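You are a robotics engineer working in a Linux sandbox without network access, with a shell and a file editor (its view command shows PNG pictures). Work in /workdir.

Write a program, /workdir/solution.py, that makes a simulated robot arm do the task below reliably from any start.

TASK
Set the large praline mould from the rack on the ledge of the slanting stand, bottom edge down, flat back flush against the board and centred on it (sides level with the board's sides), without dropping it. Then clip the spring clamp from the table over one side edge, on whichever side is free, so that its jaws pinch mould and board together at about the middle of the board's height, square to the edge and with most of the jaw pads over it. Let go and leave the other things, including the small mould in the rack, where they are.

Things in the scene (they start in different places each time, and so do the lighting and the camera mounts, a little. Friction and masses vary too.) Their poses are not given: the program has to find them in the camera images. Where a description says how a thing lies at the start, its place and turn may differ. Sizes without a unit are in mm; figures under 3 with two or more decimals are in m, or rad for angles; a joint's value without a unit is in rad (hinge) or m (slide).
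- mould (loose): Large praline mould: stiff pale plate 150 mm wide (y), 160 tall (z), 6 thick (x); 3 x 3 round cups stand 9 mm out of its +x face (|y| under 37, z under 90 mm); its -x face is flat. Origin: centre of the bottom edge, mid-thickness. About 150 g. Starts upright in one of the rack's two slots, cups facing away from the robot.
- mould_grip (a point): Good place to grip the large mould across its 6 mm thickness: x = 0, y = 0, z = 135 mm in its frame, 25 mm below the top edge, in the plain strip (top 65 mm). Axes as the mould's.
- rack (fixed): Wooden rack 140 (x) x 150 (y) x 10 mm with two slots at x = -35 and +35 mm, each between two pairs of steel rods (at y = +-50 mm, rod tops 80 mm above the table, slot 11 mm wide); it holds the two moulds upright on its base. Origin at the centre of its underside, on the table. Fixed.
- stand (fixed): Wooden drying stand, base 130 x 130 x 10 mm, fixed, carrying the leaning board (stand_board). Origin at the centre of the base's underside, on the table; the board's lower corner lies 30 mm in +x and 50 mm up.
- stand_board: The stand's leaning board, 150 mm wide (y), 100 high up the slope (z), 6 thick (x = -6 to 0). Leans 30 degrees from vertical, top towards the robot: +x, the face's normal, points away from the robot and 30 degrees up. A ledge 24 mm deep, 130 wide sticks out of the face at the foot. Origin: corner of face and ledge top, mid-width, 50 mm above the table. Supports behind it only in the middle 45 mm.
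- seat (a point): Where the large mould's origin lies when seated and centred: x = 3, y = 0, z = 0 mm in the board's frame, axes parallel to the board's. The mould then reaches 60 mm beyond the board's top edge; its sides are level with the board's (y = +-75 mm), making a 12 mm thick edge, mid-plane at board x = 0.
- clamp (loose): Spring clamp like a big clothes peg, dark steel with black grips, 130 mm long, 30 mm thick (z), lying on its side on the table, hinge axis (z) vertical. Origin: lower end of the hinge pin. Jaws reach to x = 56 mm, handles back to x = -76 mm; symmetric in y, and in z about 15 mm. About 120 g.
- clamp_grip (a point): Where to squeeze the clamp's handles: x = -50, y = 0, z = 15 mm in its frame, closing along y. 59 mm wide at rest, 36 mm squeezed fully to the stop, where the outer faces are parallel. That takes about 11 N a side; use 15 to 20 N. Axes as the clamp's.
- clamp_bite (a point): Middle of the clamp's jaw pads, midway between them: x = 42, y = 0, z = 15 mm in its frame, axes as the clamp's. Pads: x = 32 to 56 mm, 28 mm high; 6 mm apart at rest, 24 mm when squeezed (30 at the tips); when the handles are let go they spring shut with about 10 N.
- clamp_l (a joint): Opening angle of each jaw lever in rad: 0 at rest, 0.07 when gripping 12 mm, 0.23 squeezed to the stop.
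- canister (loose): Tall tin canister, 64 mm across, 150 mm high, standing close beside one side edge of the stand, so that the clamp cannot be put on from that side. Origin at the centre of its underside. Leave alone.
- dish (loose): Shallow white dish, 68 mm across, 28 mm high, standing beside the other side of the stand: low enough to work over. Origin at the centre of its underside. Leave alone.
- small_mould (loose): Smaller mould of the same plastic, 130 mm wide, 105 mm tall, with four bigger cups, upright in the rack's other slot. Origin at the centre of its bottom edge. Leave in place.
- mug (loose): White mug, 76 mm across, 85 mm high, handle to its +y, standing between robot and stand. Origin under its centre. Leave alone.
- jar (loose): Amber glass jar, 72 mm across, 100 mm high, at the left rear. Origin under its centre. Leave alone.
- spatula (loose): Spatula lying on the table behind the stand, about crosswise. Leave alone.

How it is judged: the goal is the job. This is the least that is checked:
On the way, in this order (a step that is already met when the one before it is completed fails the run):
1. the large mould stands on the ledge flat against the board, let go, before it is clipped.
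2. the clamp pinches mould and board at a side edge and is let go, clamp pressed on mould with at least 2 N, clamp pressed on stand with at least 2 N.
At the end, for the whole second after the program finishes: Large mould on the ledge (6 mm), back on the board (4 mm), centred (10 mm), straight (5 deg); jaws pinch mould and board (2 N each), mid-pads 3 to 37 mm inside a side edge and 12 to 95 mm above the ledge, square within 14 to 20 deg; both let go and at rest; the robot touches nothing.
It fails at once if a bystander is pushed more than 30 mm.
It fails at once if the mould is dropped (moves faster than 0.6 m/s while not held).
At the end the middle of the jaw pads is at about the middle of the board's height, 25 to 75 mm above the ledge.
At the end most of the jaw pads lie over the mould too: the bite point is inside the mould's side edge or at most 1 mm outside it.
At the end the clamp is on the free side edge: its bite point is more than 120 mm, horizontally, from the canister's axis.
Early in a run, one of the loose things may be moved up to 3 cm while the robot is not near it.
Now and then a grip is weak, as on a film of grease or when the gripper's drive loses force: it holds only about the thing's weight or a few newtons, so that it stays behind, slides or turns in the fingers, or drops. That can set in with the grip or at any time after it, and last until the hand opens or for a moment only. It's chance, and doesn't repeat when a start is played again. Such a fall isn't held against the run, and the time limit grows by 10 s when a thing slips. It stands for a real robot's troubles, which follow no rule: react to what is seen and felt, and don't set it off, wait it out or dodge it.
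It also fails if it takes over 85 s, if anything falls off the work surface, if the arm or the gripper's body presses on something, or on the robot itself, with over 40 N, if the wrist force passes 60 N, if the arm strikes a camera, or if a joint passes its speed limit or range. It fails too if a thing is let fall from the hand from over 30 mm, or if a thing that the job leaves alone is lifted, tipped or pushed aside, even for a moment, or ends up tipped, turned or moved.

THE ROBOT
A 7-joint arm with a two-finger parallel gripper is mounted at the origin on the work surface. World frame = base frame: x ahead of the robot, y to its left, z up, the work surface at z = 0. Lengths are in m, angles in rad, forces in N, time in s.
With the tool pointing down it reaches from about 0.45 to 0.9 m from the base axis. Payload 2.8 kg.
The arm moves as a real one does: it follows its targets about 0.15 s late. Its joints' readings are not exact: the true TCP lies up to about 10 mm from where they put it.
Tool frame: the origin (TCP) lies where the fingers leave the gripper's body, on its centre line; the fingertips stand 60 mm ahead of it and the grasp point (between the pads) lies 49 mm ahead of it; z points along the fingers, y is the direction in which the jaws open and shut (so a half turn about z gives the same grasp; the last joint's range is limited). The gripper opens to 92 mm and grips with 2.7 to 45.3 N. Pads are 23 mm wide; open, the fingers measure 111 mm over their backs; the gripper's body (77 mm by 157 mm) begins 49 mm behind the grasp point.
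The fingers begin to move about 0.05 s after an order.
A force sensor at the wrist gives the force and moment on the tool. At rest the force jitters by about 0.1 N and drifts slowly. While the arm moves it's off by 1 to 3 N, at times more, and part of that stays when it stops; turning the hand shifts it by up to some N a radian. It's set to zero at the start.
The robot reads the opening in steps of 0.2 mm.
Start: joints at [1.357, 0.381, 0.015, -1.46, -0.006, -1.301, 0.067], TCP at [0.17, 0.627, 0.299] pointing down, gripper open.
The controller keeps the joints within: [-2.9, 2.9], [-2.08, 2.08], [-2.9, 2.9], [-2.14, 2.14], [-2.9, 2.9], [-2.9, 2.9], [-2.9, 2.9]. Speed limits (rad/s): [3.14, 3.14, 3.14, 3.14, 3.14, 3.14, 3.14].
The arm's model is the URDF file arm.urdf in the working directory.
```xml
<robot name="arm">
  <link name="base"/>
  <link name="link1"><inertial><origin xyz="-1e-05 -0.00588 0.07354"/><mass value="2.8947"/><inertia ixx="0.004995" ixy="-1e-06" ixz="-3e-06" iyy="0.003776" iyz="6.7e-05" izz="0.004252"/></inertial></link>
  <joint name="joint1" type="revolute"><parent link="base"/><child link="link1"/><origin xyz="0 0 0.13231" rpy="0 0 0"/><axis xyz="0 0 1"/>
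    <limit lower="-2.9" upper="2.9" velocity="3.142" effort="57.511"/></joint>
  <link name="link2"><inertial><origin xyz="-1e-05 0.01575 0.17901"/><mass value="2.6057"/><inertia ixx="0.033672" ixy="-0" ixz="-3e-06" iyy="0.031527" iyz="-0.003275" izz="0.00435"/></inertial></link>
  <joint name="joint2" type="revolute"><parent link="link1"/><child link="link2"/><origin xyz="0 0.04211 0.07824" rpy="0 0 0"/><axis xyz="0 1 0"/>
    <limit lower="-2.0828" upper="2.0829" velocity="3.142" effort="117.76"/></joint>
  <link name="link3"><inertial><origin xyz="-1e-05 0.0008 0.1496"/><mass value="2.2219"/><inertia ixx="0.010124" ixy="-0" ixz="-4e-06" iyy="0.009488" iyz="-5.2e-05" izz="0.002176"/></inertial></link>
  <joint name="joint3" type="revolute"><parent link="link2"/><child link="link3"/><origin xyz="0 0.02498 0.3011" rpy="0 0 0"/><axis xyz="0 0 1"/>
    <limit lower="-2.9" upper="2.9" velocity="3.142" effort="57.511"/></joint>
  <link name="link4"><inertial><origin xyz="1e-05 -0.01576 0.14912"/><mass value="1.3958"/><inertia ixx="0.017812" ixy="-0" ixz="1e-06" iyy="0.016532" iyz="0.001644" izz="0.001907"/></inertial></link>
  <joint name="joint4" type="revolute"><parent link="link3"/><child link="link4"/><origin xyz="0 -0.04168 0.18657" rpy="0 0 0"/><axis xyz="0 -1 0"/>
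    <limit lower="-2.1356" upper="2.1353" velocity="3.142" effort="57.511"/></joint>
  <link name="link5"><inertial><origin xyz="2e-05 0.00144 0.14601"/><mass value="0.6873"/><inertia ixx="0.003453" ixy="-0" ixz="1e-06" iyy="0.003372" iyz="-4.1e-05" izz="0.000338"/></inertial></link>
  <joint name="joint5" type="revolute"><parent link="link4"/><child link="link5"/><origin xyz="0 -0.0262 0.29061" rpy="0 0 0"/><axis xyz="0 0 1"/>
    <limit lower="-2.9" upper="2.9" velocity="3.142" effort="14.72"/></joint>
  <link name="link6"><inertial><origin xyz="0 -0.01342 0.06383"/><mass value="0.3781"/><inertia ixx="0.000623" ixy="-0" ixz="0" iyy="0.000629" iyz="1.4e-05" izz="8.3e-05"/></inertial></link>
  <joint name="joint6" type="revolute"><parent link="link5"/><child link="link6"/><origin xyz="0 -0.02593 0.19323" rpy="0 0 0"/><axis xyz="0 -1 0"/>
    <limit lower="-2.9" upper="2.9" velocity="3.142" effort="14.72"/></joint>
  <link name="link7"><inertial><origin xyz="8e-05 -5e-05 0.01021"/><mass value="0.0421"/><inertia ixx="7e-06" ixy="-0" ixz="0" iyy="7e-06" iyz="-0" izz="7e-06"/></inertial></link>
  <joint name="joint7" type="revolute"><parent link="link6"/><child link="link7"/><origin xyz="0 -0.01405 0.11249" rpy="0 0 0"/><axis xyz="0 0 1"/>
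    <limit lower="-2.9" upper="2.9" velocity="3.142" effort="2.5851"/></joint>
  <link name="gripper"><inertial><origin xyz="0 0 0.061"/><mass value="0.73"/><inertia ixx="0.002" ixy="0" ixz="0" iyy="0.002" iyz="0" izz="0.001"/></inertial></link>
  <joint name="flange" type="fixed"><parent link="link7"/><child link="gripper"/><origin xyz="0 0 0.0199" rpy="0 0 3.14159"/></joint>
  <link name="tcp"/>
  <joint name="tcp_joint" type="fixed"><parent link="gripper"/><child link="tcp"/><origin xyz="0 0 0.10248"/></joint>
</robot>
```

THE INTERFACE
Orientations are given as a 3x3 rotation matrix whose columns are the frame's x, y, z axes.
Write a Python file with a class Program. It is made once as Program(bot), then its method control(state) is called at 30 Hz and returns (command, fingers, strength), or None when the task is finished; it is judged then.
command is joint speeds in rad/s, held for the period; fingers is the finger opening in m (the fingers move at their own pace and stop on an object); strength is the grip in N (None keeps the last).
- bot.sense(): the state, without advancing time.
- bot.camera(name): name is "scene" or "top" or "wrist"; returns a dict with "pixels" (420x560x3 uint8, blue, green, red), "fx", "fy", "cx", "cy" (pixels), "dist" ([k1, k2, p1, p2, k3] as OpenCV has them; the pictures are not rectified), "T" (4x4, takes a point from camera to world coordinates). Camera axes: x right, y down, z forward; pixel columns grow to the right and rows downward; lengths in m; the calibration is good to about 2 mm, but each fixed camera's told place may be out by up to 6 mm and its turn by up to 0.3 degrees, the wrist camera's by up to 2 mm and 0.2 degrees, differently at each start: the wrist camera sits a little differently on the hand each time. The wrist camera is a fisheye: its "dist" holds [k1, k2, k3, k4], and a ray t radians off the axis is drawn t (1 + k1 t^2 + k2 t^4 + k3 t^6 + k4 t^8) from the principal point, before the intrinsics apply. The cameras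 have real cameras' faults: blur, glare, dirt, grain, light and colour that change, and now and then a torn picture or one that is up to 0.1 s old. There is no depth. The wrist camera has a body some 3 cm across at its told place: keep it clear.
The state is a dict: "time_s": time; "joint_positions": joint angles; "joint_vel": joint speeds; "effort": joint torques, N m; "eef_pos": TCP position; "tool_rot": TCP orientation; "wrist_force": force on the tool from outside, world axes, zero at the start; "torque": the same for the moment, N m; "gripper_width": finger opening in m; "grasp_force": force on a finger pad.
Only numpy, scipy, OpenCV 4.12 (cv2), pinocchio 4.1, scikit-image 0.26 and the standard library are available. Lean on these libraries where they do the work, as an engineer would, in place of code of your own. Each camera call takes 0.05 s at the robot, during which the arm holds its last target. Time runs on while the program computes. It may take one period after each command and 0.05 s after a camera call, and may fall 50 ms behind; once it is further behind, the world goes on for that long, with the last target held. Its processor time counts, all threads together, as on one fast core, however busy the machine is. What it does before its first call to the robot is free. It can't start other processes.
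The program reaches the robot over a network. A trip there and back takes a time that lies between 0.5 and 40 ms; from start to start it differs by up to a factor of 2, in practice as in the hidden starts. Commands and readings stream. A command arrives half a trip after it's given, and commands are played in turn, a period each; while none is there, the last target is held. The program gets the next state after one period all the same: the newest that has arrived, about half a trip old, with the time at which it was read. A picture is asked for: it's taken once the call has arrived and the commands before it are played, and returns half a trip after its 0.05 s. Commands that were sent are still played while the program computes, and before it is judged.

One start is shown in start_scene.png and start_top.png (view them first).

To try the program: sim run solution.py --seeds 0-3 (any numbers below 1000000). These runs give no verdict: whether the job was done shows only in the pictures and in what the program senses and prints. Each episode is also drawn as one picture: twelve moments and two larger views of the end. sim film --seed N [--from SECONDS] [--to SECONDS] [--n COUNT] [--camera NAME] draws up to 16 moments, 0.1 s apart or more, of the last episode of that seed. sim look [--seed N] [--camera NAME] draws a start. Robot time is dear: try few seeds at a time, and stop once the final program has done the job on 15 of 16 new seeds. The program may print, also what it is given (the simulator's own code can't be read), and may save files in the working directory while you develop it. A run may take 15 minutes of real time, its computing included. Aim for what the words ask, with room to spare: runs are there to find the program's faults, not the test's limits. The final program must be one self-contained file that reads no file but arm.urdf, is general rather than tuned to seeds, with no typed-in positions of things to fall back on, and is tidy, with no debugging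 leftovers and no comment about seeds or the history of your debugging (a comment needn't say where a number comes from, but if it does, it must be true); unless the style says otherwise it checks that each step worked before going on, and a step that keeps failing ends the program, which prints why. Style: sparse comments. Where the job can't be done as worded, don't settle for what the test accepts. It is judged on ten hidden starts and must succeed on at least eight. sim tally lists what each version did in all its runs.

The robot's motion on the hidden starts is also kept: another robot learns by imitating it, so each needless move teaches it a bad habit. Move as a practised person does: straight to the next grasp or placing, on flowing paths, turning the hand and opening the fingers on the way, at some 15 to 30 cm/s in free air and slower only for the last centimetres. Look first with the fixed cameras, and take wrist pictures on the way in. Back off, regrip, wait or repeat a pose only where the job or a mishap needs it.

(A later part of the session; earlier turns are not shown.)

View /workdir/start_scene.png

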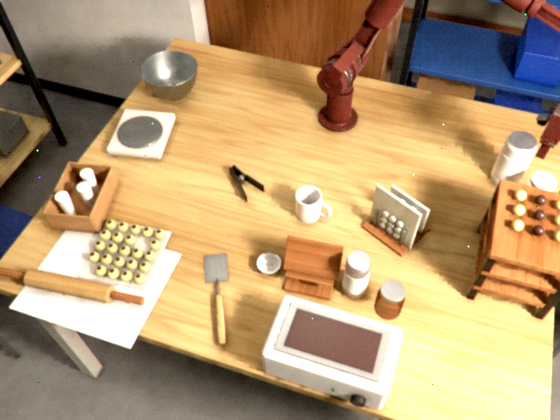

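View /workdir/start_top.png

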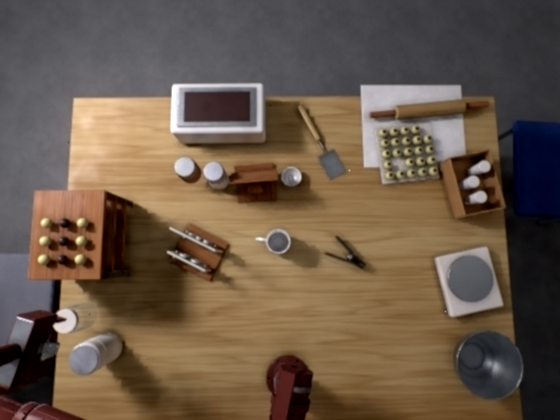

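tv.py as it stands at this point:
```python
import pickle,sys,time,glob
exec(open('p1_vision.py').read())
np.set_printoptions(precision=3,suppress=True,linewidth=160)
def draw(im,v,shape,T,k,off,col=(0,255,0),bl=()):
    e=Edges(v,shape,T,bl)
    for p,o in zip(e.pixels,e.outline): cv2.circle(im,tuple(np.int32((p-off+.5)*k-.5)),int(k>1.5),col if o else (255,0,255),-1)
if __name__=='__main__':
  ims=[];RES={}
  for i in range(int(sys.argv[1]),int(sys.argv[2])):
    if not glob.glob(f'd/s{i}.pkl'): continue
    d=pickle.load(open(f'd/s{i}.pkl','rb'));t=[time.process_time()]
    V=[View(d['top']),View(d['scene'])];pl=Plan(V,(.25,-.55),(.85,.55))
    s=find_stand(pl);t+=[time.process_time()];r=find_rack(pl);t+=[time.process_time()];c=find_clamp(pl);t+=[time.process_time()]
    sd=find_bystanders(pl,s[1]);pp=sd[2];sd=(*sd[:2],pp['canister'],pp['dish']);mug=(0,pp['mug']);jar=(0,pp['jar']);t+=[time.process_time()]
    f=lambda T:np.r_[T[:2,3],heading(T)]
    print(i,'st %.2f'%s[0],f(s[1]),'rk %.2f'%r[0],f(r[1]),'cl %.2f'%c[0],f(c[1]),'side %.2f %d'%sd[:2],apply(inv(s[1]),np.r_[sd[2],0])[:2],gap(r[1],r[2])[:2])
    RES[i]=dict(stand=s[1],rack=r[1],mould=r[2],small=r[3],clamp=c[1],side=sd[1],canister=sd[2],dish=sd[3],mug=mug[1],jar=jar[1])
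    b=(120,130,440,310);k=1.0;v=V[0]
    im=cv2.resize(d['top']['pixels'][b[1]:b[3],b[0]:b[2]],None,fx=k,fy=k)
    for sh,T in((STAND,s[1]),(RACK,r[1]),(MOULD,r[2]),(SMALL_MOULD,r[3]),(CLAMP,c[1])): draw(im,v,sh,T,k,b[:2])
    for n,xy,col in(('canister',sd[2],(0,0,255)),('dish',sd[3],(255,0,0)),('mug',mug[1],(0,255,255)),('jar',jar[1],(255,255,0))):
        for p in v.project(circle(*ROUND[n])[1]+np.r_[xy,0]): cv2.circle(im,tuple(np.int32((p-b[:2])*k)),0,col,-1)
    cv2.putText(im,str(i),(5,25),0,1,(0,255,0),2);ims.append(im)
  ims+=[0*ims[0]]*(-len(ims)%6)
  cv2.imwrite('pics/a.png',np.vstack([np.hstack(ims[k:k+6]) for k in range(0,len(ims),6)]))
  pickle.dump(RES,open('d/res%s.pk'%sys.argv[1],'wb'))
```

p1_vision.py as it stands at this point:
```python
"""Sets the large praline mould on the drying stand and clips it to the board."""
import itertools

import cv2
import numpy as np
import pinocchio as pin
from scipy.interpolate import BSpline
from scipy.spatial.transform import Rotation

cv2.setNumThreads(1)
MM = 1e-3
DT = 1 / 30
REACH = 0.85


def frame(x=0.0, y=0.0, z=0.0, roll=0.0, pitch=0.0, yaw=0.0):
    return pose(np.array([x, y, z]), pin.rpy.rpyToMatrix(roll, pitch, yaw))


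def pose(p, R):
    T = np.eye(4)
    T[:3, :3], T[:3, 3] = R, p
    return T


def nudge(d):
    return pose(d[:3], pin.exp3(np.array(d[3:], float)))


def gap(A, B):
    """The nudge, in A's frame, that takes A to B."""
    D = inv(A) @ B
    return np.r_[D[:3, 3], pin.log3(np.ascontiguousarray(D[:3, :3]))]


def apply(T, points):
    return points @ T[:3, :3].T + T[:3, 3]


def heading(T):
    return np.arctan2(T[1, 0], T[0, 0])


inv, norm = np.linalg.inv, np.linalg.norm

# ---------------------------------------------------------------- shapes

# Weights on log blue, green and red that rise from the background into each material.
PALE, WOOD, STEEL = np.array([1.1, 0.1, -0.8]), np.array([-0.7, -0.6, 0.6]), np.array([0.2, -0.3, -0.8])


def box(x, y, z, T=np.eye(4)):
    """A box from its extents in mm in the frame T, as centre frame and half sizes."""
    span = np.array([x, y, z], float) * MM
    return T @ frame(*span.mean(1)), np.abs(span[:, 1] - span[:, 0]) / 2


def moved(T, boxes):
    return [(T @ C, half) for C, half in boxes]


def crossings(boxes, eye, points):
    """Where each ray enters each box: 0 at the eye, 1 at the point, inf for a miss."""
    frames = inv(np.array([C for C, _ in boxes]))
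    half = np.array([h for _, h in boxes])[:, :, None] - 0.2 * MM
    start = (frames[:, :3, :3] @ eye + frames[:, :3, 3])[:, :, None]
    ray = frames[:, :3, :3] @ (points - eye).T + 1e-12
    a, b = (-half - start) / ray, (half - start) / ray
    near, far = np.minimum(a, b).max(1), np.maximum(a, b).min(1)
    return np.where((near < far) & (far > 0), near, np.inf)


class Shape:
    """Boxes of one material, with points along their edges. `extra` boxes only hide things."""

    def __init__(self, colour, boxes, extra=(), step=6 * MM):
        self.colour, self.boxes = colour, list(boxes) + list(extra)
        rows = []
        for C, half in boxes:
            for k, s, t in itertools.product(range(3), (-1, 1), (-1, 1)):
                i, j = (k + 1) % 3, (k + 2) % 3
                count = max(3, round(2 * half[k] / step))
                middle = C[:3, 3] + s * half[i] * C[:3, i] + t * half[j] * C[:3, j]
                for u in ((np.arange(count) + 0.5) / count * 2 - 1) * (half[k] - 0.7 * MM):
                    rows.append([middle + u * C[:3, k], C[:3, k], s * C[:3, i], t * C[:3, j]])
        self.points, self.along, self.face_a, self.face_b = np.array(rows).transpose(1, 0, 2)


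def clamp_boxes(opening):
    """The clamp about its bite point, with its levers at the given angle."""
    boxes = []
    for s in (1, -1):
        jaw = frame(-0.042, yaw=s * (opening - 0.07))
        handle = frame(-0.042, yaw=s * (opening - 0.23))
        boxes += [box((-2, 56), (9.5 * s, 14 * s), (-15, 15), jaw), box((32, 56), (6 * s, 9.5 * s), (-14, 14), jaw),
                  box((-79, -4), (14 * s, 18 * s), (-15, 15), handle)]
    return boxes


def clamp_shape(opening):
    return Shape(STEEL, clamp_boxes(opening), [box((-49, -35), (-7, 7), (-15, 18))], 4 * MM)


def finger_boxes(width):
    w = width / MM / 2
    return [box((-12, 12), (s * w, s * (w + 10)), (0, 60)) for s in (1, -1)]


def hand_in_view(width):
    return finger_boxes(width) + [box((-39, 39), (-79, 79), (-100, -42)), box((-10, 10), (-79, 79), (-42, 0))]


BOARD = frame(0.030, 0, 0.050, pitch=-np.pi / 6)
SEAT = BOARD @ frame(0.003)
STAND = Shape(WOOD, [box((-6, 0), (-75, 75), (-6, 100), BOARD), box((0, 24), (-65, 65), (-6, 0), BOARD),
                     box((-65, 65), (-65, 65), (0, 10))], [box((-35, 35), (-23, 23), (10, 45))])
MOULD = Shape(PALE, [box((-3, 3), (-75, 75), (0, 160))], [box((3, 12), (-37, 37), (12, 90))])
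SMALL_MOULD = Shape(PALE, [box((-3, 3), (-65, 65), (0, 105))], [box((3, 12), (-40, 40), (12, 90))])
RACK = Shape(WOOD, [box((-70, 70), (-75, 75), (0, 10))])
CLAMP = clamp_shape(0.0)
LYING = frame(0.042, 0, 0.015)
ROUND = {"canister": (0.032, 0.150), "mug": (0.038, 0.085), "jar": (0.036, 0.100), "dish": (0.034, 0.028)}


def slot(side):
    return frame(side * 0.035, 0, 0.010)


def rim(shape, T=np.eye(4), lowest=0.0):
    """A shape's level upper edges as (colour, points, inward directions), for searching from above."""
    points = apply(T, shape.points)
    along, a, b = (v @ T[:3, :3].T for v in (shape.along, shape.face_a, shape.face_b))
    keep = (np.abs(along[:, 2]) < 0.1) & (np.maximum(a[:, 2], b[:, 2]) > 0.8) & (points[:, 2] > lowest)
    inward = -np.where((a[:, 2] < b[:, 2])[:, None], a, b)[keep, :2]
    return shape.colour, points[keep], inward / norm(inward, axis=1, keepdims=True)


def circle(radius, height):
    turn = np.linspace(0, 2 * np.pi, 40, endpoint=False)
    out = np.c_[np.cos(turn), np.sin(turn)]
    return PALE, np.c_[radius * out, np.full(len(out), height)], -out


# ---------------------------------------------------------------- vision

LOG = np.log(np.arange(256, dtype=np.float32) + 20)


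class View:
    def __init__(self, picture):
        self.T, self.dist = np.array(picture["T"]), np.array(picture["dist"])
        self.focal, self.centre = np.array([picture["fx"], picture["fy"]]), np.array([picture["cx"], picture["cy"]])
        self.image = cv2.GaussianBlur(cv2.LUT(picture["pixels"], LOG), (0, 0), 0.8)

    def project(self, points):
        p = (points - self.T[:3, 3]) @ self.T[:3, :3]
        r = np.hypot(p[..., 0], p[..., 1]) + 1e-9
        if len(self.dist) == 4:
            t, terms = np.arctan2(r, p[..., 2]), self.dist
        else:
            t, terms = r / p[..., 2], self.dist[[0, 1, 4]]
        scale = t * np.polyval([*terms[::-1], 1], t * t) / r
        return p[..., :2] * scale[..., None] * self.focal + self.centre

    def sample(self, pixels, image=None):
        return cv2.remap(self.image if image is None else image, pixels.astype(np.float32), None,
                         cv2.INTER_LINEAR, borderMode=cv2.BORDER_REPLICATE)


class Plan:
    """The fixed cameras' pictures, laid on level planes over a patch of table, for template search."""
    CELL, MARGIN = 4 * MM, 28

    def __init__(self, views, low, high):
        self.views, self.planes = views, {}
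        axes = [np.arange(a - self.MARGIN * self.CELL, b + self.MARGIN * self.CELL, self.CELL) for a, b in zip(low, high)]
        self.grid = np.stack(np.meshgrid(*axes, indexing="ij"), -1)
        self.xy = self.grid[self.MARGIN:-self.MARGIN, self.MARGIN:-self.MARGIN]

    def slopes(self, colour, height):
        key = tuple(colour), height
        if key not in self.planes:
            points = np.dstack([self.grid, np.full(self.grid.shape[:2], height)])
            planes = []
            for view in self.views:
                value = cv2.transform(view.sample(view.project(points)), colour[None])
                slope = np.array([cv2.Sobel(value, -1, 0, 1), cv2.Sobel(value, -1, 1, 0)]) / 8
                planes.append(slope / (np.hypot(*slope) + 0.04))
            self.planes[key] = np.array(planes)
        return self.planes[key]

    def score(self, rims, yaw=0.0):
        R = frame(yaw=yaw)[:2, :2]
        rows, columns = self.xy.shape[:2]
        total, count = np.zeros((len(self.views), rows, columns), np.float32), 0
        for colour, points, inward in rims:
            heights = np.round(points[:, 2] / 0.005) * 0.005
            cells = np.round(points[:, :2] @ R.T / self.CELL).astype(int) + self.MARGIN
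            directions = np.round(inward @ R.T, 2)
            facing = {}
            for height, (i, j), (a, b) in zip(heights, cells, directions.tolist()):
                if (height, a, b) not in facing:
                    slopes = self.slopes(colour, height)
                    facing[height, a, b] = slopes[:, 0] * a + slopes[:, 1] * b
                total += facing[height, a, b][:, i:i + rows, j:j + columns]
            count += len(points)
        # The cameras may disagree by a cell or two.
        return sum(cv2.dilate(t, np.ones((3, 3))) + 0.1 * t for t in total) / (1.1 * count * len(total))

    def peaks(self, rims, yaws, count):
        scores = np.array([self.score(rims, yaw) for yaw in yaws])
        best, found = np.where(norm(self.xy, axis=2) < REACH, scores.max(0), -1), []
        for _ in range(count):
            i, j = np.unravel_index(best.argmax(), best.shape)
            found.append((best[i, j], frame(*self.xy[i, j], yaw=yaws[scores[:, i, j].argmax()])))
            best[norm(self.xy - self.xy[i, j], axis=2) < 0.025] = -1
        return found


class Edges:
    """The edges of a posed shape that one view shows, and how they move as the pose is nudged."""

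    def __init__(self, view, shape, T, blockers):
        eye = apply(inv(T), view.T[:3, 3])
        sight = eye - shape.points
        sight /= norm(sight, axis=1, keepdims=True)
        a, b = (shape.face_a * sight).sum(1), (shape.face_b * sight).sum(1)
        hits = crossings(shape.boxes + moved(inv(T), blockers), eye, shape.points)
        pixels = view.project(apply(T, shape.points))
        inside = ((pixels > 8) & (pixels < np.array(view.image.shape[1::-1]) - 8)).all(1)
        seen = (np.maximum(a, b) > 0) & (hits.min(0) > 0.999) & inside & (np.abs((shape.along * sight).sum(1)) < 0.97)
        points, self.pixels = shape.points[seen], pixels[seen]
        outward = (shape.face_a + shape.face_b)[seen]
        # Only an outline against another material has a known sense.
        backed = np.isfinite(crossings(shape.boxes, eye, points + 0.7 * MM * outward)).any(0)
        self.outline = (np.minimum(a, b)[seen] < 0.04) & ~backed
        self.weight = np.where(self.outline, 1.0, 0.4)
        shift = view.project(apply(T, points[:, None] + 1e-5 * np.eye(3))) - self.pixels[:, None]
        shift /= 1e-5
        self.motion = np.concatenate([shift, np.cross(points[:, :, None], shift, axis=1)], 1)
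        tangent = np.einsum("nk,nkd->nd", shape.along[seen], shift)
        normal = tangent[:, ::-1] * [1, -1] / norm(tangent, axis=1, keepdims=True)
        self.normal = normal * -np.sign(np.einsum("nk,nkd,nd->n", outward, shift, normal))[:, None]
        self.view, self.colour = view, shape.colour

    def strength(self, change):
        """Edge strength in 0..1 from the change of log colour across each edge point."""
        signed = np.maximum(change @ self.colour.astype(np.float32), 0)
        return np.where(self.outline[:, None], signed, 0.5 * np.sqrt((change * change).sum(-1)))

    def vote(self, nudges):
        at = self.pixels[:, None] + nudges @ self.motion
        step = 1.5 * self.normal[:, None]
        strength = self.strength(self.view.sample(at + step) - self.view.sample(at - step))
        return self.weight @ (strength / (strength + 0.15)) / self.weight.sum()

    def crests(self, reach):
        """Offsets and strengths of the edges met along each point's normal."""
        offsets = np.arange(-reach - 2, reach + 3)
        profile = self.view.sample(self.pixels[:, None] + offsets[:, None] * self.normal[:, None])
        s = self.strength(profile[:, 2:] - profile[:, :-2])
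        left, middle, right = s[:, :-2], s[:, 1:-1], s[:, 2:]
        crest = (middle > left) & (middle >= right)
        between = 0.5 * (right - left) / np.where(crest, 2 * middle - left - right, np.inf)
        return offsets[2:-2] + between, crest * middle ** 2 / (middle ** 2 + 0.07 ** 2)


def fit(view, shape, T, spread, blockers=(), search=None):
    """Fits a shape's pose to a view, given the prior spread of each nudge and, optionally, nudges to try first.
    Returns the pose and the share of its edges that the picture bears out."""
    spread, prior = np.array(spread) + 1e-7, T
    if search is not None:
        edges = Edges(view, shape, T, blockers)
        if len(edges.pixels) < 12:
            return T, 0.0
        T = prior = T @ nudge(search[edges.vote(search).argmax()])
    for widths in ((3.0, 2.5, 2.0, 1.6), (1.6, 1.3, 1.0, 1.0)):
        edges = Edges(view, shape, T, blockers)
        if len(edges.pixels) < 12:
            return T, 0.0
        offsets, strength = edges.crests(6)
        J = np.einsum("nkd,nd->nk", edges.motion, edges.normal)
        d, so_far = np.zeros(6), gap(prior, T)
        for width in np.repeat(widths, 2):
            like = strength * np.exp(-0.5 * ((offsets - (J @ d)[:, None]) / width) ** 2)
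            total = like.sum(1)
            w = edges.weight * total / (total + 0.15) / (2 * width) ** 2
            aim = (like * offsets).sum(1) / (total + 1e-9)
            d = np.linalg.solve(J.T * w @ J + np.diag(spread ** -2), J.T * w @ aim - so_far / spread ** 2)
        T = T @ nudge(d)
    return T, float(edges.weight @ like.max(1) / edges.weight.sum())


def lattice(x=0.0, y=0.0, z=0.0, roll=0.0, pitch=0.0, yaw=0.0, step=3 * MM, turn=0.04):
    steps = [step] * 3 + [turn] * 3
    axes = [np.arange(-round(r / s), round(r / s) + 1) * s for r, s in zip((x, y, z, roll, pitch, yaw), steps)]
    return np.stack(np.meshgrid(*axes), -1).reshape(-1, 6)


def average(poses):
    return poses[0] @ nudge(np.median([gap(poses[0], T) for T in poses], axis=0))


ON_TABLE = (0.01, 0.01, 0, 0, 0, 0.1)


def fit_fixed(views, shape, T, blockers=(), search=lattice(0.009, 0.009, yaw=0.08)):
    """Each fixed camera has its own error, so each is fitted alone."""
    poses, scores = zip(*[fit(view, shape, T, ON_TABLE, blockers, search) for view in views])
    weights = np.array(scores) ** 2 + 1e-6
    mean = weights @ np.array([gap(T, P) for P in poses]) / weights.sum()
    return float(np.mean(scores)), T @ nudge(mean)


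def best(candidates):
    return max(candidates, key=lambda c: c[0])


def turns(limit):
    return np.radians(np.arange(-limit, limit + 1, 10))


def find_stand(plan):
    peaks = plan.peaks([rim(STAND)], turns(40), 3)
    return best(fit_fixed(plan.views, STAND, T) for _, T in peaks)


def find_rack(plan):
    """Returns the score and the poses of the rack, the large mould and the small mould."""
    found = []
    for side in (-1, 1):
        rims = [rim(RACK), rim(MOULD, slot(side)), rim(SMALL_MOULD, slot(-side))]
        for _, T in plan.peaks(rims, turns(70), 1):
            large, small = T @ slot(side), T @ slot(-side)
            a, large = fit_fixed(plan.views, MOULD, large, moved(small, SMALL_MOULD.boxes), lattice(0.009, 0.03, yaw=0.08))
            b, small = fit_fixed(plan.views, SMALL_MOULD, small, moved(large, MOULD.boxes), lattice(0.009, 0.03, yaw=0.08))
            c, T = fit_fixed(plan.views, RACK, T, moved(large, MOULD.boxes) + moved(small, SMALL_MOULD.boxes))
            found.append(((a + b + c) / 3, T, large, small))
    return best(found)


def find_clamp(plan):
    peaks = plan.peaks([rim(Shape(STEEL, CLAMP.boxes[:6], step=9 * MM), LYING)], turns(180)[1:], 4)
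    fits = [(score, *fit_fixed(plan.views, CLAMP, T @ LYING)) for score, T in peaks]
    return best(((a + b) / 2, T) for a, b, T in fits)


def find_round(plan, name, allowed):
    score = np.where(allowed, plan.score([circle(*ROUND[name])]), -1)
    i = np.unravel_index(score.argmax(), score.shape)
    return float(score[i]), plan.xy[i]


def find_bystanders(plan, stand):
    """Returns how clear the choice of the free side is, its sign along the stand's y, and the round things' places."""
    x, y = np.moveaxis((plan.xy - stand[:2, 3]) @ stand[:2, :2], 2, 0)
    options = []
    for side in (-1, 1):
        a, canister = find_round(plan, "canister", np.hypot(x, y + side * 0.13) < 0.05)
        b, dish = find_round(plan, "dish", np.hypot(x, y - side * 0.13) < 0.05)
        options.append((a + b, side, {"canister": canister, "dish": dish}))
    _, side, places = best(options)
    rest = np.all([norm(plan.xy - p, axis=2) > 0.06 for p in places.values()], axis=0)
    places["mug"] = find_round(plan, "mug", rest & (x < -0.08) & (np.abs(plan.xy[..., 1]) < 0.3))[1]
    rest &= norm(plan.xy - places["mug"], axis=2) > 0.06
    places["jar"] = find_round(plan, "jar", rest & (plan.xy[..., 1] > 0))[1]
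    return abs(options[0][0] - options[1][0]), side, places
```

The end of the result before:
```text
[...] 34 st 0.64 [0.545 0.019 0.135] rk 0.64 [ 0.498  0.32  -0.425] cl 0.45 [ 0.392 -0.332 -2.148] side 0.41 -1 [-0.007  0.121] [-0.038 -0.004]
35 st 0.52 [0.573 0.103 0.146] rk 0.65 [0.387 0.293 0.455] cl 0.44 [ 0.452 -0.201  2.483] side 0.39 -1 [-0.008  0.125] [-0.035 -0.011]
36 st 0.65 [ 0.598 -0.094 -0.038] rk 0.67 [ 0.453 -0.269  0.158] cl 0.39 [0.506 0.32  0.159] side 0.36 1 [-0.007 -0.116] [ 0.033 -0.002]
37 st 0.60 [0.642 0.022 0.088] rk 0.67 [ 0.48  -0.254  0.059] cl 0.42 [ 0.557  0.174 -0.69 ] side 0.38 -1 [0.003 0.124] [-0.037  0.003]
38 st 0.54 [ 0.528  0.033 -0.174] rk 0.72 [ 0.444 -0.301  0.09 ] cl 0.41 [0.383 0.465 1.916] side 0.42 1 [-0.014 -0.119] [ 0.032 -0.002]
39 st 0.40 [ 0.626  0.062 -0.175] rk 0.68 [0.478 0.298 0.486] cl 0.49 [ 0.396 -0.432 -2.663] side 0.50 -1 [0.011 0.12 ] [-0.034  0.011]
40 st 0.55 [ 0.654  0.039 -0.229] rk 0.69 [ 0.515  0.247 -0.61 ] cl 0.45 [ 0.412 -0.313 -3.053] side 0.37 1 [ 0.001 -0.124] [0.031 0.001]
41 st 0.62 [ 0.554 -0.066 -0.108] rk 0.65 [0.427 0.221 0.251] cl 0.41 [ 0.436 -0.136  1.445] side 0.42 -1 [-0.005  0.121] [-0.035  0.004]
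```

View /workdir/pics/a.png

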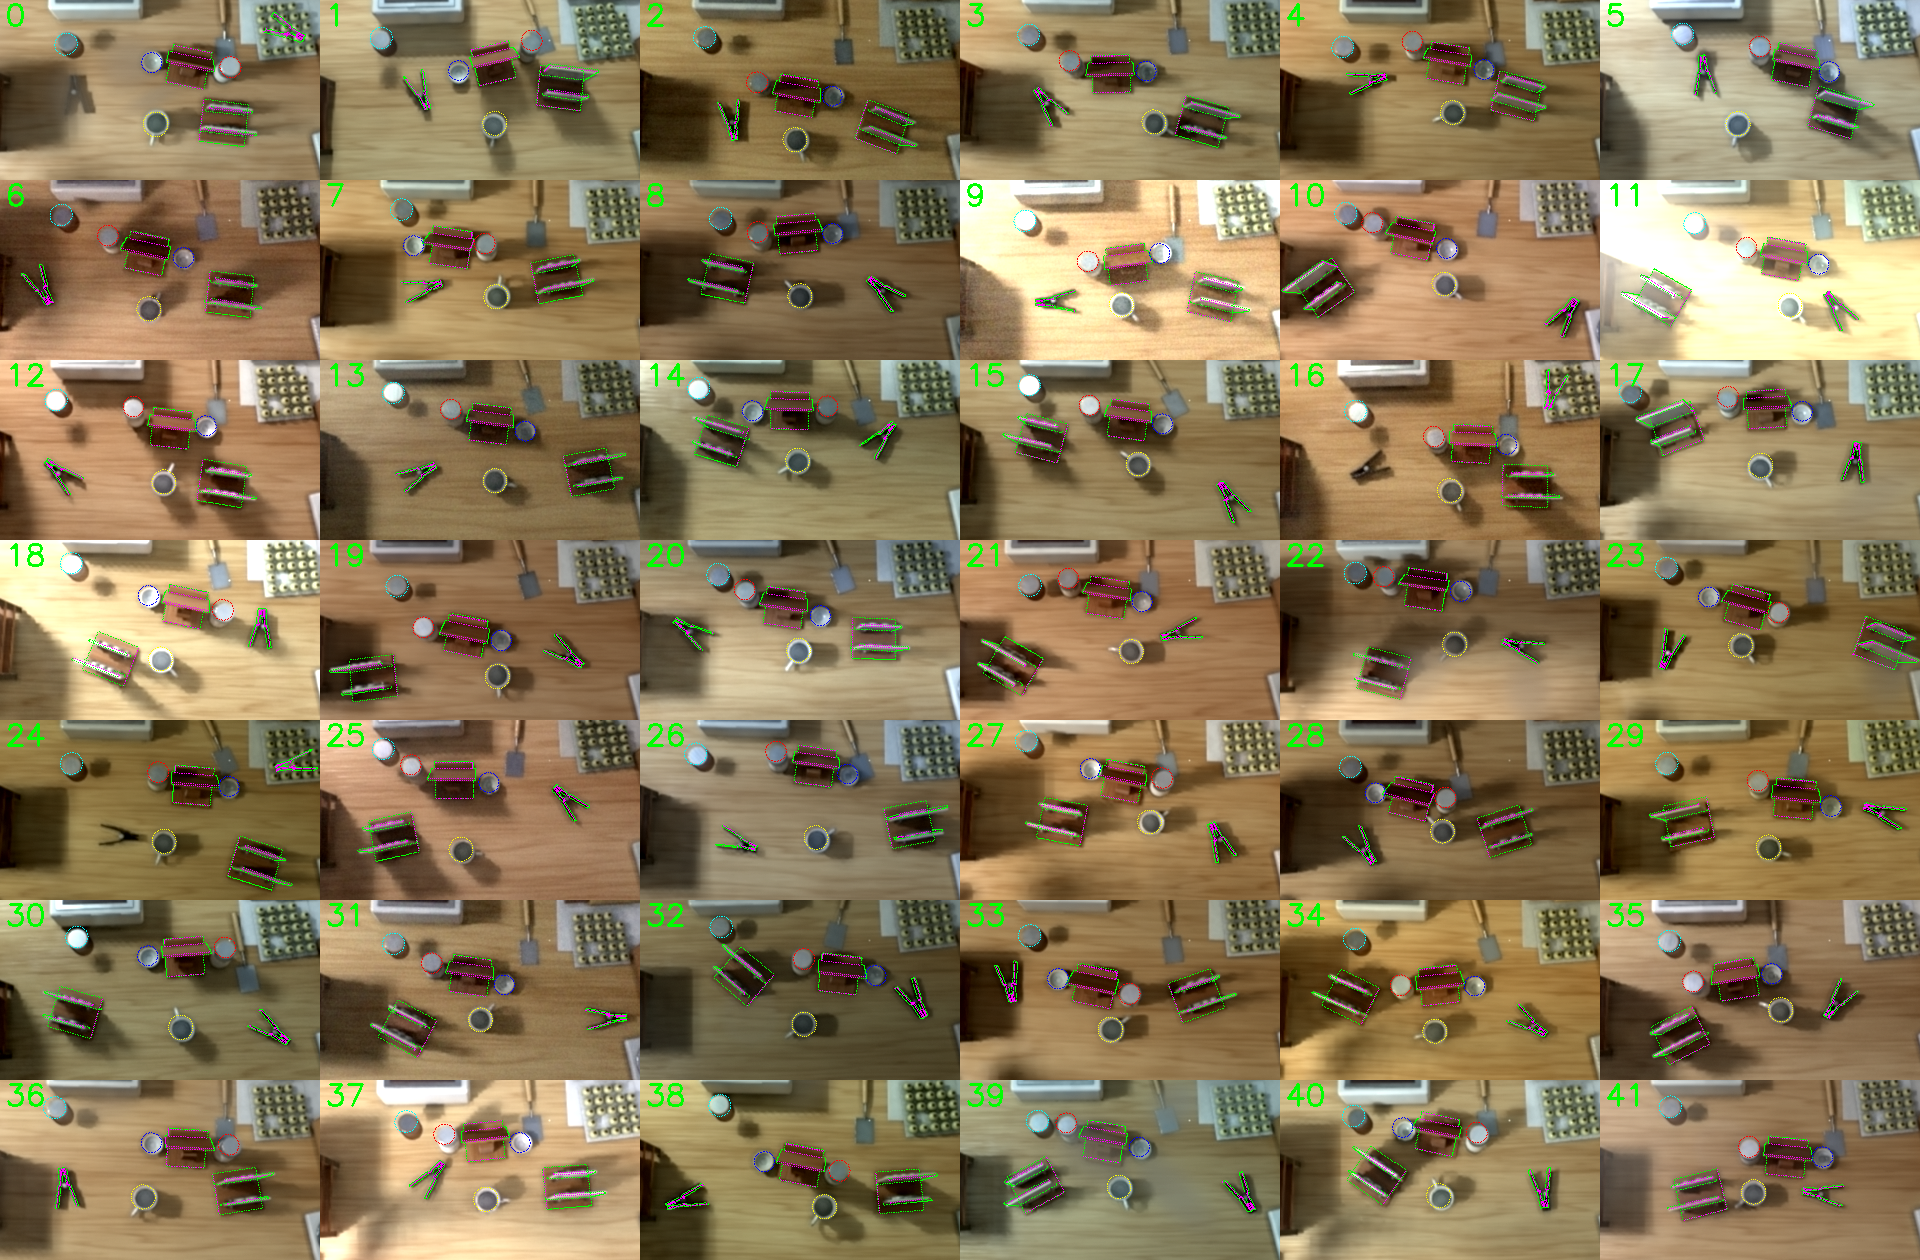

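```bash
cd /workdir; export OMP_NUM_THREADS=1 OPENBLAS_NUM_THREADS=1
python3 - <<'E'
s=open('p1_vision.py').read()
s=s.replace('''                planes.append(slope / (np.hypot(*slope) + 0.04))
''','''                size = np.hypot(*slope)
                planes.append(slope / (size + 0.01 + 1.5 * cv2.blur(size, (31, 31))))
''')
s=s.replace("search=lattice(0.009, 0.009, yaw=0.08)):","search=lattice(0.016, 0.016, yaw=0.08, step=4 * MM)):")
s=s.replace("lattice(0.009, 0.03, yaw=0.08))","ALONG_SLOT)").replace("ON_TABLE = (","ALONG_SLOT = lattice(0.012, 0.032, yaw=0.08, step=4 * MM)\nON_TABLE = (")
s=s.replace("cv2.dilate(t, np.ones((3, 3))) + 0.1 * t","cv2.dilate(t, np.ones((5, 5))) + 0.1 * t")
s=s.replace("    return best(((a + b) / 2, T) for a, b, T in fits)","    if DBG: print([(round(float(a),2),round(b,2),T[:2,3].round(2)) for a,b,T in fits])\n    return best(((a + b) / 2, T) for a, b, T in fits)")
open('p1_vision.py','w').write(s+'DBG=1\n')
E
python3 tv.py 0 42 | sed 's/array//g' | cut -c1-170
```

```text
[(0.15, 0.36, ([ 0.67, -0.51])), (0.15, 0.37, ([ 0.66, -0.37])), (0.15, 0.36, ([ 0.62, -0.01])), (0.15, 0.35, ([ 0.67, -0.47]))]
0 st 0.59 [ 0.61  -0.086 -0.21 ] rk 0.64 [ 0.419 -0.2   -0.151] cl 0.26 [ 0.66  -0.367  1.422] side 0.39 1 [-0.008 -0.116] [-0.032  0.003]
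[(0.21, 0.61, ([0.48, 0.21])), (0.16, 0.6, ([0.48, 0.21])), (0.16, 0.35, ([0.48, 0.21])), (0.14, 0.36, ([0.48, 0.21]))]
1 st 0.58 [ 0.621 -0.021  0.214] rk 0.68 [ 0.531 -0.249 -0.146] cl 0.41 [ 0.481  0.21  -2.751] side 0.34 1 [ 0.016 -0.123] [ 0.039 -0.004]
[(0.18, 0.55, ([0.38, 0.23])), (0.17, 0.55, ([0.38, 0.23])), (0.15, 0.25, ([0.37, 0.23])), (0.15, 0.36, ([0.38, 0.23]))]
2 st 0.58 [ 0.516  0.021 -0.158] rk 0.69 [ 0.414 -0.272 -0.337] cl 0.37 [ 0.377  0.23  -2.952] side 0.23 -1 [0.002 0.126] [-0.035 -0.005]
[(0.22, 0.59, ([0.49, 0.31])), (0.17, 0.35, ([0.49, 0.32])), (0.17, 0.46, ([ 0.47, -0.2 ])), (0.15, 0.37, ([0.49, 0.31]))]
3 st 0.64 [0.566 0.069 0.047] rk 0.71 [ 0.409 -0.243 -0.262] cl 0.40 [0.493 0.313 0.7  ] side 0.22 -1 [0.022 0.124] [0.033 0.001]
[(0.21, 0.68, ([0.57, 0.23])), (0.15, 0.22, ([ 0.82, -0.15])), (0.15, 0.4, ([ 0.66, -0.37])), (0.14, 0.22, ([ 0.75, -0.16]))]
4 st 0.55 [ 0.626 -0.002 -0.165] rk 0.66 [ 0.515 -0.232 -0.235] cl 0.45 [ 0.573  0.232 -1.359] side 0.38 -1 [0.02  0.125] [-0.036  0.008]
[(0.17, 0.51, ([0.63, 0.21])), (0.15, 0.36, ([0.63, 0.21])), (0.15, 0.36, ([ 0.78, -0.21])), (0.15, 0.31, ([0.56, 0.53]))]
5 st 0.63 [ 0.606 -0.103 -0.218] rk 0.66 [ 0.442 -0.237 -0.302] cl 0.34 [0.625 0.208 0.095] side 0.30 -1 [0.006 0.121] [ 0.033 -0.003]
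[(0.24, 0.65, ([0.43, 0.38])), (0.16, 0.41, ([0.43, 0.38])), (0.15, 0.66, ([0.43, 0.38])), (0.15, 0.38, ([0.42, 0.39]))]
6 st 0.64 [ 0.59   0.054 -0.197] rk 0.68 [ 0.455 -0.229 -0.114] cl 0.44 [ 0.428  0.384 -2.618] side 0.38 -1 [0.008 0.12 ] [-0.038  0.008]
[(0.24, 0.62, ([0.48, 0.18])), (0.15, 0.35, ([0.48, 0.17])), (0.15, 0.36, ([ 0.66, -0.37])), (0.14, 0.34, ([0.47, 0.17]))]
7 st 0.36 [ 0.552 -0.202  0.2  ] rk 0.73 [ 0.505 -0.223  0.216] cl 0.43 [ 0.476  0.177 -1.291] side 0.01 -1 [-0.034  0.166] [-0.035  0.003]
[(0.22, 0.66, ([ 0.49, -0.24])), (0.17, 0.38, ([ 0.49, -0.24])), (0.16, 0.38, ([ 0.42, -0.3 ])), (0.15, 0.4, ([ 0.5 , -0.25]))]
8 st 0.67 [0.654 0.015 0.122] rk 0.67 [ 0.494  0.248 -0.198] cl 0.44 [ 0.495 -0.244  0.883] side 0.33 -1 [-0.013  0.125] [-0.038  0.007]
[(0.2, 0.56, ([0.43, 0.29])), (0.17, 0.33, ([0.44, 0.29])), (0.16, 0.36, ([0.43, 0.29])), (0.15, 0.36, ([0.46, 0.19]))]
9 st 0.62 [ 0.559 -0.005  0.103] rk 0.67 [ 0.44  -0.295 -0.254] cl 0.38 [0.435 0.289 1.593] side 0.28 -1 [0.    0.128] [-0.035 -0.004]
[(0.18, 0.64, ([ 0.4 , -0.45])), (0.14, 0.36, ([ 0.4 , -0.45])), (0.14, 0.44, ([ 0.34, -0.37])), (0.14, 0.38, ([ 0.66, -0.37]))]
10 st 0.59 [ 0.614  0.103 -0.175] rk 0.65 [0.435 0.399 0.643] cl 0.41 [ 0.403 -0.449 -0.621] side 0.46 -1 [-0.001  0.12 ] [0.035 0.003]
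[(0.19, 0.55, ([ 0.43, -0.2 ])), (0.16, 0.36, ([ 0.43, -0.2 ])), (0.15, 0.38, ([ 0.66, -0.37])), (0.15, 0.33, ([ 0.43, -0.2 ]))]
11 st 0.66 [ 0.565 -0.047 -0.195] rk 0.58 [ 0.434  0.37  -0.518] cl 0.37 [ 0.432 -0.199  0.603] side 0.33 -1 [-0.011  0.121] [-0.038 -0.001]
[(0.19, 0.6, ([0.48, 0.38])), (0.17, 0.4, ([0.47, 0.39])), (0.17, 0.57, ([0.47, 0.38])), (0.14, 0.34, ([ 0.76, -0.18]))]
12 st 0.49 [ 0.604 -0.024 -0.105] rk 0.71 [ 0.417 -0.196 -0.158] cl 0.40 [0.477 0.381 0.885] side 0.38 -1 [0.029 0.126] [-0.036 -0.003]
[(0.21, 0.56, ([0.47, 0.19])), (0.16, 0.37, ([ 0.79, -0.14])), (0.15, 0.3, ([0.45, 0.29])), (0.15, 0.14, ([0.45, 0.3 ]))]
13 st 0.67 [ 0.616 -0.01  -0.139] rk 0.70 [ 0.445 -0.346  0.164] cl 0.38 [ 0.468  0.19  -1.1  ] side 0.45 -1 [0.005 0.122] [0.034 0.001]
[(0.22, 0.61, ([ 0.59, -0.29])), (0.16, 0.38, ([ 0.74, -0.17])), (0.15, 0.39, ([ 0.59, -0.29])), (0.15, 0.43, ([ 0.53, -0.21]))]
14 st 0.61 [ 0.642  0.052 -0.007] rk 0.70 [ 0.531  0.281 -0.264] cl 0.41 [ 0.592 -0.293 -0.722] side 0.35 1 [-0.011 -0.118] [ 0.033 -0.015]
[(0.25, 0.67, ([ 0.4 , -0.31])), (0.17, 0.39, ([ 0.39, -0.31])), (0.16, 0.38, ([ 0.4 , -0.31])), (0.16, 0.33, ([ 0.77, -0.11]))]
15 st 0.55 [ 0.621  0.01  -0.122] rk 0.65 [ 0.553  0.308 -0.228] cl 0.46 [ 0.396 -0.31   0.561] side 0.45 -1 [0.001 0.125] [-0.032 -0.006]
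[(0.15, 0.64, ([0.47, 0.32])), (0.14, 0.19, ([0.47, 0.58])), (0.13, 0.34, ([ 0.69, -0.52])), (0.13, 0.24, ([0.36, 0.01]))]
16 st 0.55 [ 0.558 -0.078 -0.074] rk 0.69 [ 0.411 -0.253 -0.063] cl 0.39 [0.466 0.325 2.032] side 0.14 -1 [-0.006  0.123] [-0.036  0.004]
[(0.17, 0.63, ([ 0.53, -0.28])), (0.16, 0.63, ([ 0.53, -0.28])), (0.15, 0.32, ([ 0.73, -0.17])), (0.14, 0.39, ([0.7 , 0.08]))]
17 st 0.60 [0.656 0.023 0.073] rk 0.72 [0.583 0.327 0.388] cl 0.40 [ 0.53  -0.284 -0.124] side 0.34 -1 [0.015 0.119] [0.037 0.003]
[(0.18, 0.63, ([ 0.57, -0.31])), (0.15, 0.37, ([ 0.73, -0.36])), (0.14, 0.33, ([ 0.69, -0.51])), (0.14, 0.36, ([ 0.47, -0.33]))]
18 st 0.55 [ 0.589 -0.049 -0.186] rk 0.68 [ 0.405  0.2   -0.35 ] cl 0.41 [ 0.57  -0.311 -0.078] side 0.34 1 [-0.011 -0.113] [-0.037  0.009]
[(0.2, 0.62, ([ 0.43, -0.32])), (0.17, 0.37, ([ 0.42, -0.31])), (0.16, 0.37, ([ 0.43, -0.32])), (0.15, 0.36, ([0.34, 0.3 ]))]
19 st 0.59 [ 0.521  0.059 -0.206] rk 0.69 [0.376 0.372 0.133] cl 0.41 [ 0.429 -0.316 -2.199] side 0.41 -1 [-0.017  0.126] [0.032 0.007]
[(0.17, 0.53, ([0.54, 0.41])), (0.15, 0.32, ([0.54, 0.41])), (0.14, 0.33, ([ 0.68, -0.52])), (0.14, 0.37, ([ 0.66, -0.37]))]
20 st 0.57 [ 0.594  0.051 -0.139] rk 0.66 [ 0.486 -0.258 -0.041] cl 0.35 [0.536 0.407 0.976] side 0.49 -1 [0.015 0.126] [-0.037  0.006]
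[(0.22, 0.62, ([ 0.52, -0.15])), (0.16, 0.36, ([ 0.52, -0.15])), (0.15, 0.34, ([ 0.52, -0.15])), (0.15, 0.37, ([ 0.67, -0.36]))]
21 st 0.48 [ 0.658  0.046 -0.164] rk 0.66 [ 0.431  0.365 -0.528] cl 0.42 [ 0.519 -0.149  1.817] side 0.42 -1 [0.012 0.124] [0.032 0.008]
[(0.26, 0.62, ([ 0.48, -0.19])), (0.16, 0.37, ([ 0.48, -0.19])), (0.15, 0.36, ([ 0.48, -0.19])), (0.15, 0.31, ([ 0.42, -0.27]))]
22 st 0.61 [ 0.666  0.078 -0.164] rk 0.60 [ 0.384  0.22  -0.253] cl 0.44 [ 0.48  -0.191  1.236] side 0.49 -1 [-0.013  0.123] [0.034 0.001]
[(0.22, 0.59, ([0.39, 0.34])), (0.15, 0.39, ([0.39, 0.34])), (0.14, 0.36, ([0.38, 0.34])), (0.14, 0.33, ([0.49, 0.33]))]
23 st 0.55 [ 0.591  0.072 -0.221] rk 0.63 [ 0.472 -0.402 -0.341] cl 0.41 [0.385 0.339 2.838] side 0.37 1 [-0.017 -0.112] [-0.037 -0.004]
[(0.19, 0.58, ([0.44, 0.13])), (0.15, 0.35, ([0.43, 0.13])), (0.15, 0.36, ([ 0.42, -0.23])), (0.14, 0.37, ([ 0.65, -0.02]))]
24 st 0.56 [ 0.613 -0.063 -0.035] rk 0.72 [ 0.356 -0.278 -0.283] cl 0.38 [ 0.437  0.126 -1.622] side 0.31 -1 [0.009 0.113] [-0.037 -0.005]
[(0.21, 0.63, ([ 0.56, -0.25])), (0.18, 0.39, ([ 0.57, -0.25])), (0.18, 0.34, ([ 0.56, -0.25])), (0.15, 0.35, ([ 0.48, -0.3 ]))]
25 st 0.62 [ 0.61   0.104 -0.026] rk 0.75 [0.419 0.315 0.197] cl 0.42 [ 0.564 -0.249  0.745] side 0.46 -1 [0.021 0.126] [-0.035  0.003]
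[(0.23, 0.6, ([0.38, 0.19])), (0.14, 0.36, ([0.38, 0.19])), (0.14, 0.39, ([ 0.76, -0.35])), (0.14, 0.31, ([0.45, 0.27]))]
26 st 0.64 [ 0.671 -0.016 -0.105] rk 0.70 [ 0.47  -0.349  0.199] cl 0.42 [ 0.385  0.187 -1.901] side 0.41 -1 [-0.002  0.126] [ 0.032 -0.003]
[(0.2, 0.65, ([ 0.46, -0.29])), (0.15, 0.4, ([ 0.46, -0.29])), (0.15, 0.32, ([0.66, 0.09])), (0.14, 0.27, ([0.67, 0.09]))]
27 st 0.51 [ 0.613  0.022 -0.17 ] rk 0.68 [ 0.467  0.225 -0.156] cl 0.43 [ 0.458 -0.289  0.403] side 0.32 1 [ 0.001 -0.121] [-0.036  0.009]
[(0.18, 0.58, ([0.37, 0.27])), (0.16, 0.59, ([0.37, 0.27])), (0.14, 0.37, ([0.37, 0.28])), (0.14, 0.41, ([0.6 , 0.21]))]
28 st 0.56 [ 0.578  0.139 -0.229] rk 0.68 [ 0.472 -0.185  0.377] cl 0.38 [ 0.369  0.27  -2.499] side 0.23 1 [ 0.011 -0.118] [0.034 0.002]
[(0.23, 0.63, ([ 0.53, -0.32])), (0.15, 0.34, ([ 0.53, -0.33])), (0.14, 0.3, ([ 0.46, -0.4 ])), (0.13, 0.39, ([ 0.66, -0.37]))]
29 st 0.57 [ 0.565 -0.075 -0.117] rk 0.65 [0.493 0.282 0.2  ] cl 0.43 [ 0.528 -0.324  1.217] side 0.39 -1 [0.023 0.121] [0.025 0.004]
[(0.24, 0.62, ([ 0.36, -0.39])), (0.19, 0.39, ([ 0.36, -0.39])), (0.17, 0.34, ([ 0.36, -0.38])), (0.15, 0.6, ([ 0.36, -0.38]))]
30 st 0.48 [ 0.648 -0.06   0.064] rk 0.69 [ 0.468  0.302 -0.299] cl 0.43 [ 0.361 -0.385 -2.247] side 0.36 1 [-0.014 -0.125] [ 0.032 -0.01 ]
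[(0.2, 0.61, ([ 0.46, -0.48])), (0.17, 0.39, ([ 0.47, -0.48])), (0.15, 0.34, ([ 0.69, -0.52])), (0.15, 0.3, ([0.45, 0.25]))]
31 st 0.65 [ 0.599  0.037 -0.114] rk 0.63 [ 0.413  0.246 -0.457] cl 0.41 [ 0.462 -0.481 -1.511] side 0.47 -1 [0.001 0.122] [-0.037  0.   ]
[(0.23, 0.64, ([ 0.42, -0.38])), (0.17, 0.39, ([ 0.42, -0.38])), (0.16, 0.41, ([ 0.52, -0.37])), (0.15, 0.21, ([ 0.44, -0.37]))]
32 st 0.59 [ 0.558 -0.109 -0.136] rk 0.62 [ 0.557  0.214 -0.721] cl 0.44 [ 0.418 -0.381 -2.671] side 0.34 -1 [0.011 0.122] [0.03  0.005]
[(0.18, 0.54, ([0.48, 0.39])), (0.16, 0.54, ([0.47, 0.39])), (0.16, 0.35, ([ 0.52, -0.15])), (0.16, 0.44, ([ 0.45, -0.31]))]
33 st 0.59 [ 0.519  0.115 -0.183] rk 0.70 [ 0.493 -0.225  0.361] cl 0.36 [ 0.475  0.388 -2.877] side 0.27 1 [-0.016 -0.118] [-0.037 -0.002]
[(0.22, 0.61, ([ 0.39, -0.33])), (0.17, 0.35, ([ 0.38, -0.33])), (0.17, 0.38, ([ 0.4 , -0.33])), (0.16, 0.18, ([ 0.38, -0.34]))]
34 st 0.64 [0.545 0.019 0.136] rk 0.64 [ 0.498  0.32  -0.423] cl 0.42 [ 0.392 -0.332 -2.147] side 0.32 -1 [-0.003  0.121] [-0.038 -0.004]
[(0.2, 0.6, ([ 0.45, -0.2 ])), (0.16, 0.35, ([ 0.45, -0.2 ])), (0.15, 0.35, ([ 0.54, -0.24])), (0.14, 0.38, ([ 0.45, -0.2 ]))]
35 st 0.54 [0.572 0.105 0.158] rk 0.35 [0.824 0.154 0.028] cl 0.40 [ 0.452 -0.201  2.484] side 0.27 -1 [-0.007  0.123] [ 0.027 -0.011]
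[(0.18, 0.56, ([0.51, 0.32])), (0.15, 0.36, ([0.51, 0.33])), (0.14, 0.17, ([0.43, 0.27])), (0.14, 0.35, ([ 0.66, -0.37]))]
36 st 0.65 [ 0.598 -0.094 -0.038] rk 0.67 [ 0.453 -0.269  0.158] cl 0.37 [0.506 0.32  0.157] side 0.29 1 [-0.007 -0.116] [ 0.033 -0.002]
[(0.23, 0.61, ([0.56, 0.17])), (0.17, 0.4, ([0.56, 0.18])), (0.15, 0.21, ([ 0.83, -0.15])), (0.15, 0.34, ([0.49, 0.26]))]
37 st 0.38 [ 0.488 -0.238 -0.032] rk 0.67 [ 0.48  -0.254  0.059] cl 0.42 [ 0.557  0.174 -0.689] side 0.05 1 [-0.021 -0.172] [-0.037  0.003]
[(0.17, 0.4, ([0.37, 0.46])), (0.16, 0.59, ([0.38, 0.46])), (0.15, 0.24, ([0.52, 0.11])), (0.15, 0.34, ([0.39, 0.36]))]
38 st 0.55 [ 0.528  0.033 -0.174] rk 0.72 [ 0.444 -0.301  0.09 ] cl 0.38 [0.383 0.464 1.917] side 0.31 1 [-0.015 -0.115] [ 0.032 -0.002]
[(0.23, 0.67, ([ 0.4 , -0.43])), (0.16, 0.3, ([ 0.39, -0.44])), (0.16, 0.67, ([ 0.4 , -0.43])), (0.15, 0.37, ([ 0.39, -0.43]))]
39 st 0.46 [ 0.624  0.059 -0.206] rk 0.68 [0.478 0.298 0.486] cl 0.45 [ 0.396 -0.432 -2.666] side 0.40 -1 [0.009 0.123] [-0.034  0.011]
[(0.18, 0.68, ([ 0.41, -0.31])), (0.16, 0.39, ([ 0.41, -0.31])), (0.16, 0.43, ([ 0.41, -0.32])), (0.15, 0.24, ([ 0.41, -0.31]))]
40 st 0.56 [ 0.654  0.038 -0.202] rk 0.69 [ 0.515  0.248 -0.61 ] cl 0.43 [ 0.412 -0.313 -3.053] side 0.33 1 [-0.    -0.119] [0.031 0.001]
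[(0.17, 0.6, ([ 0.44, -0.14])), (0.16, 0.37, ([ 0.44, -0.14])), (0.15, 0.26, ([ 0.8 , -0.34])), (0.14, 0.34, ([ 0.82, -0.22]))]
41 st 0.63 [ 0.554 -0.066 -0.113] rk 0.65 [0.427 0.221 0.252] cl 0.38 [ 0.436 -0.136  1.444] side 0.29 -1 [-0.006  0.121] [-0.035  0.004]
```

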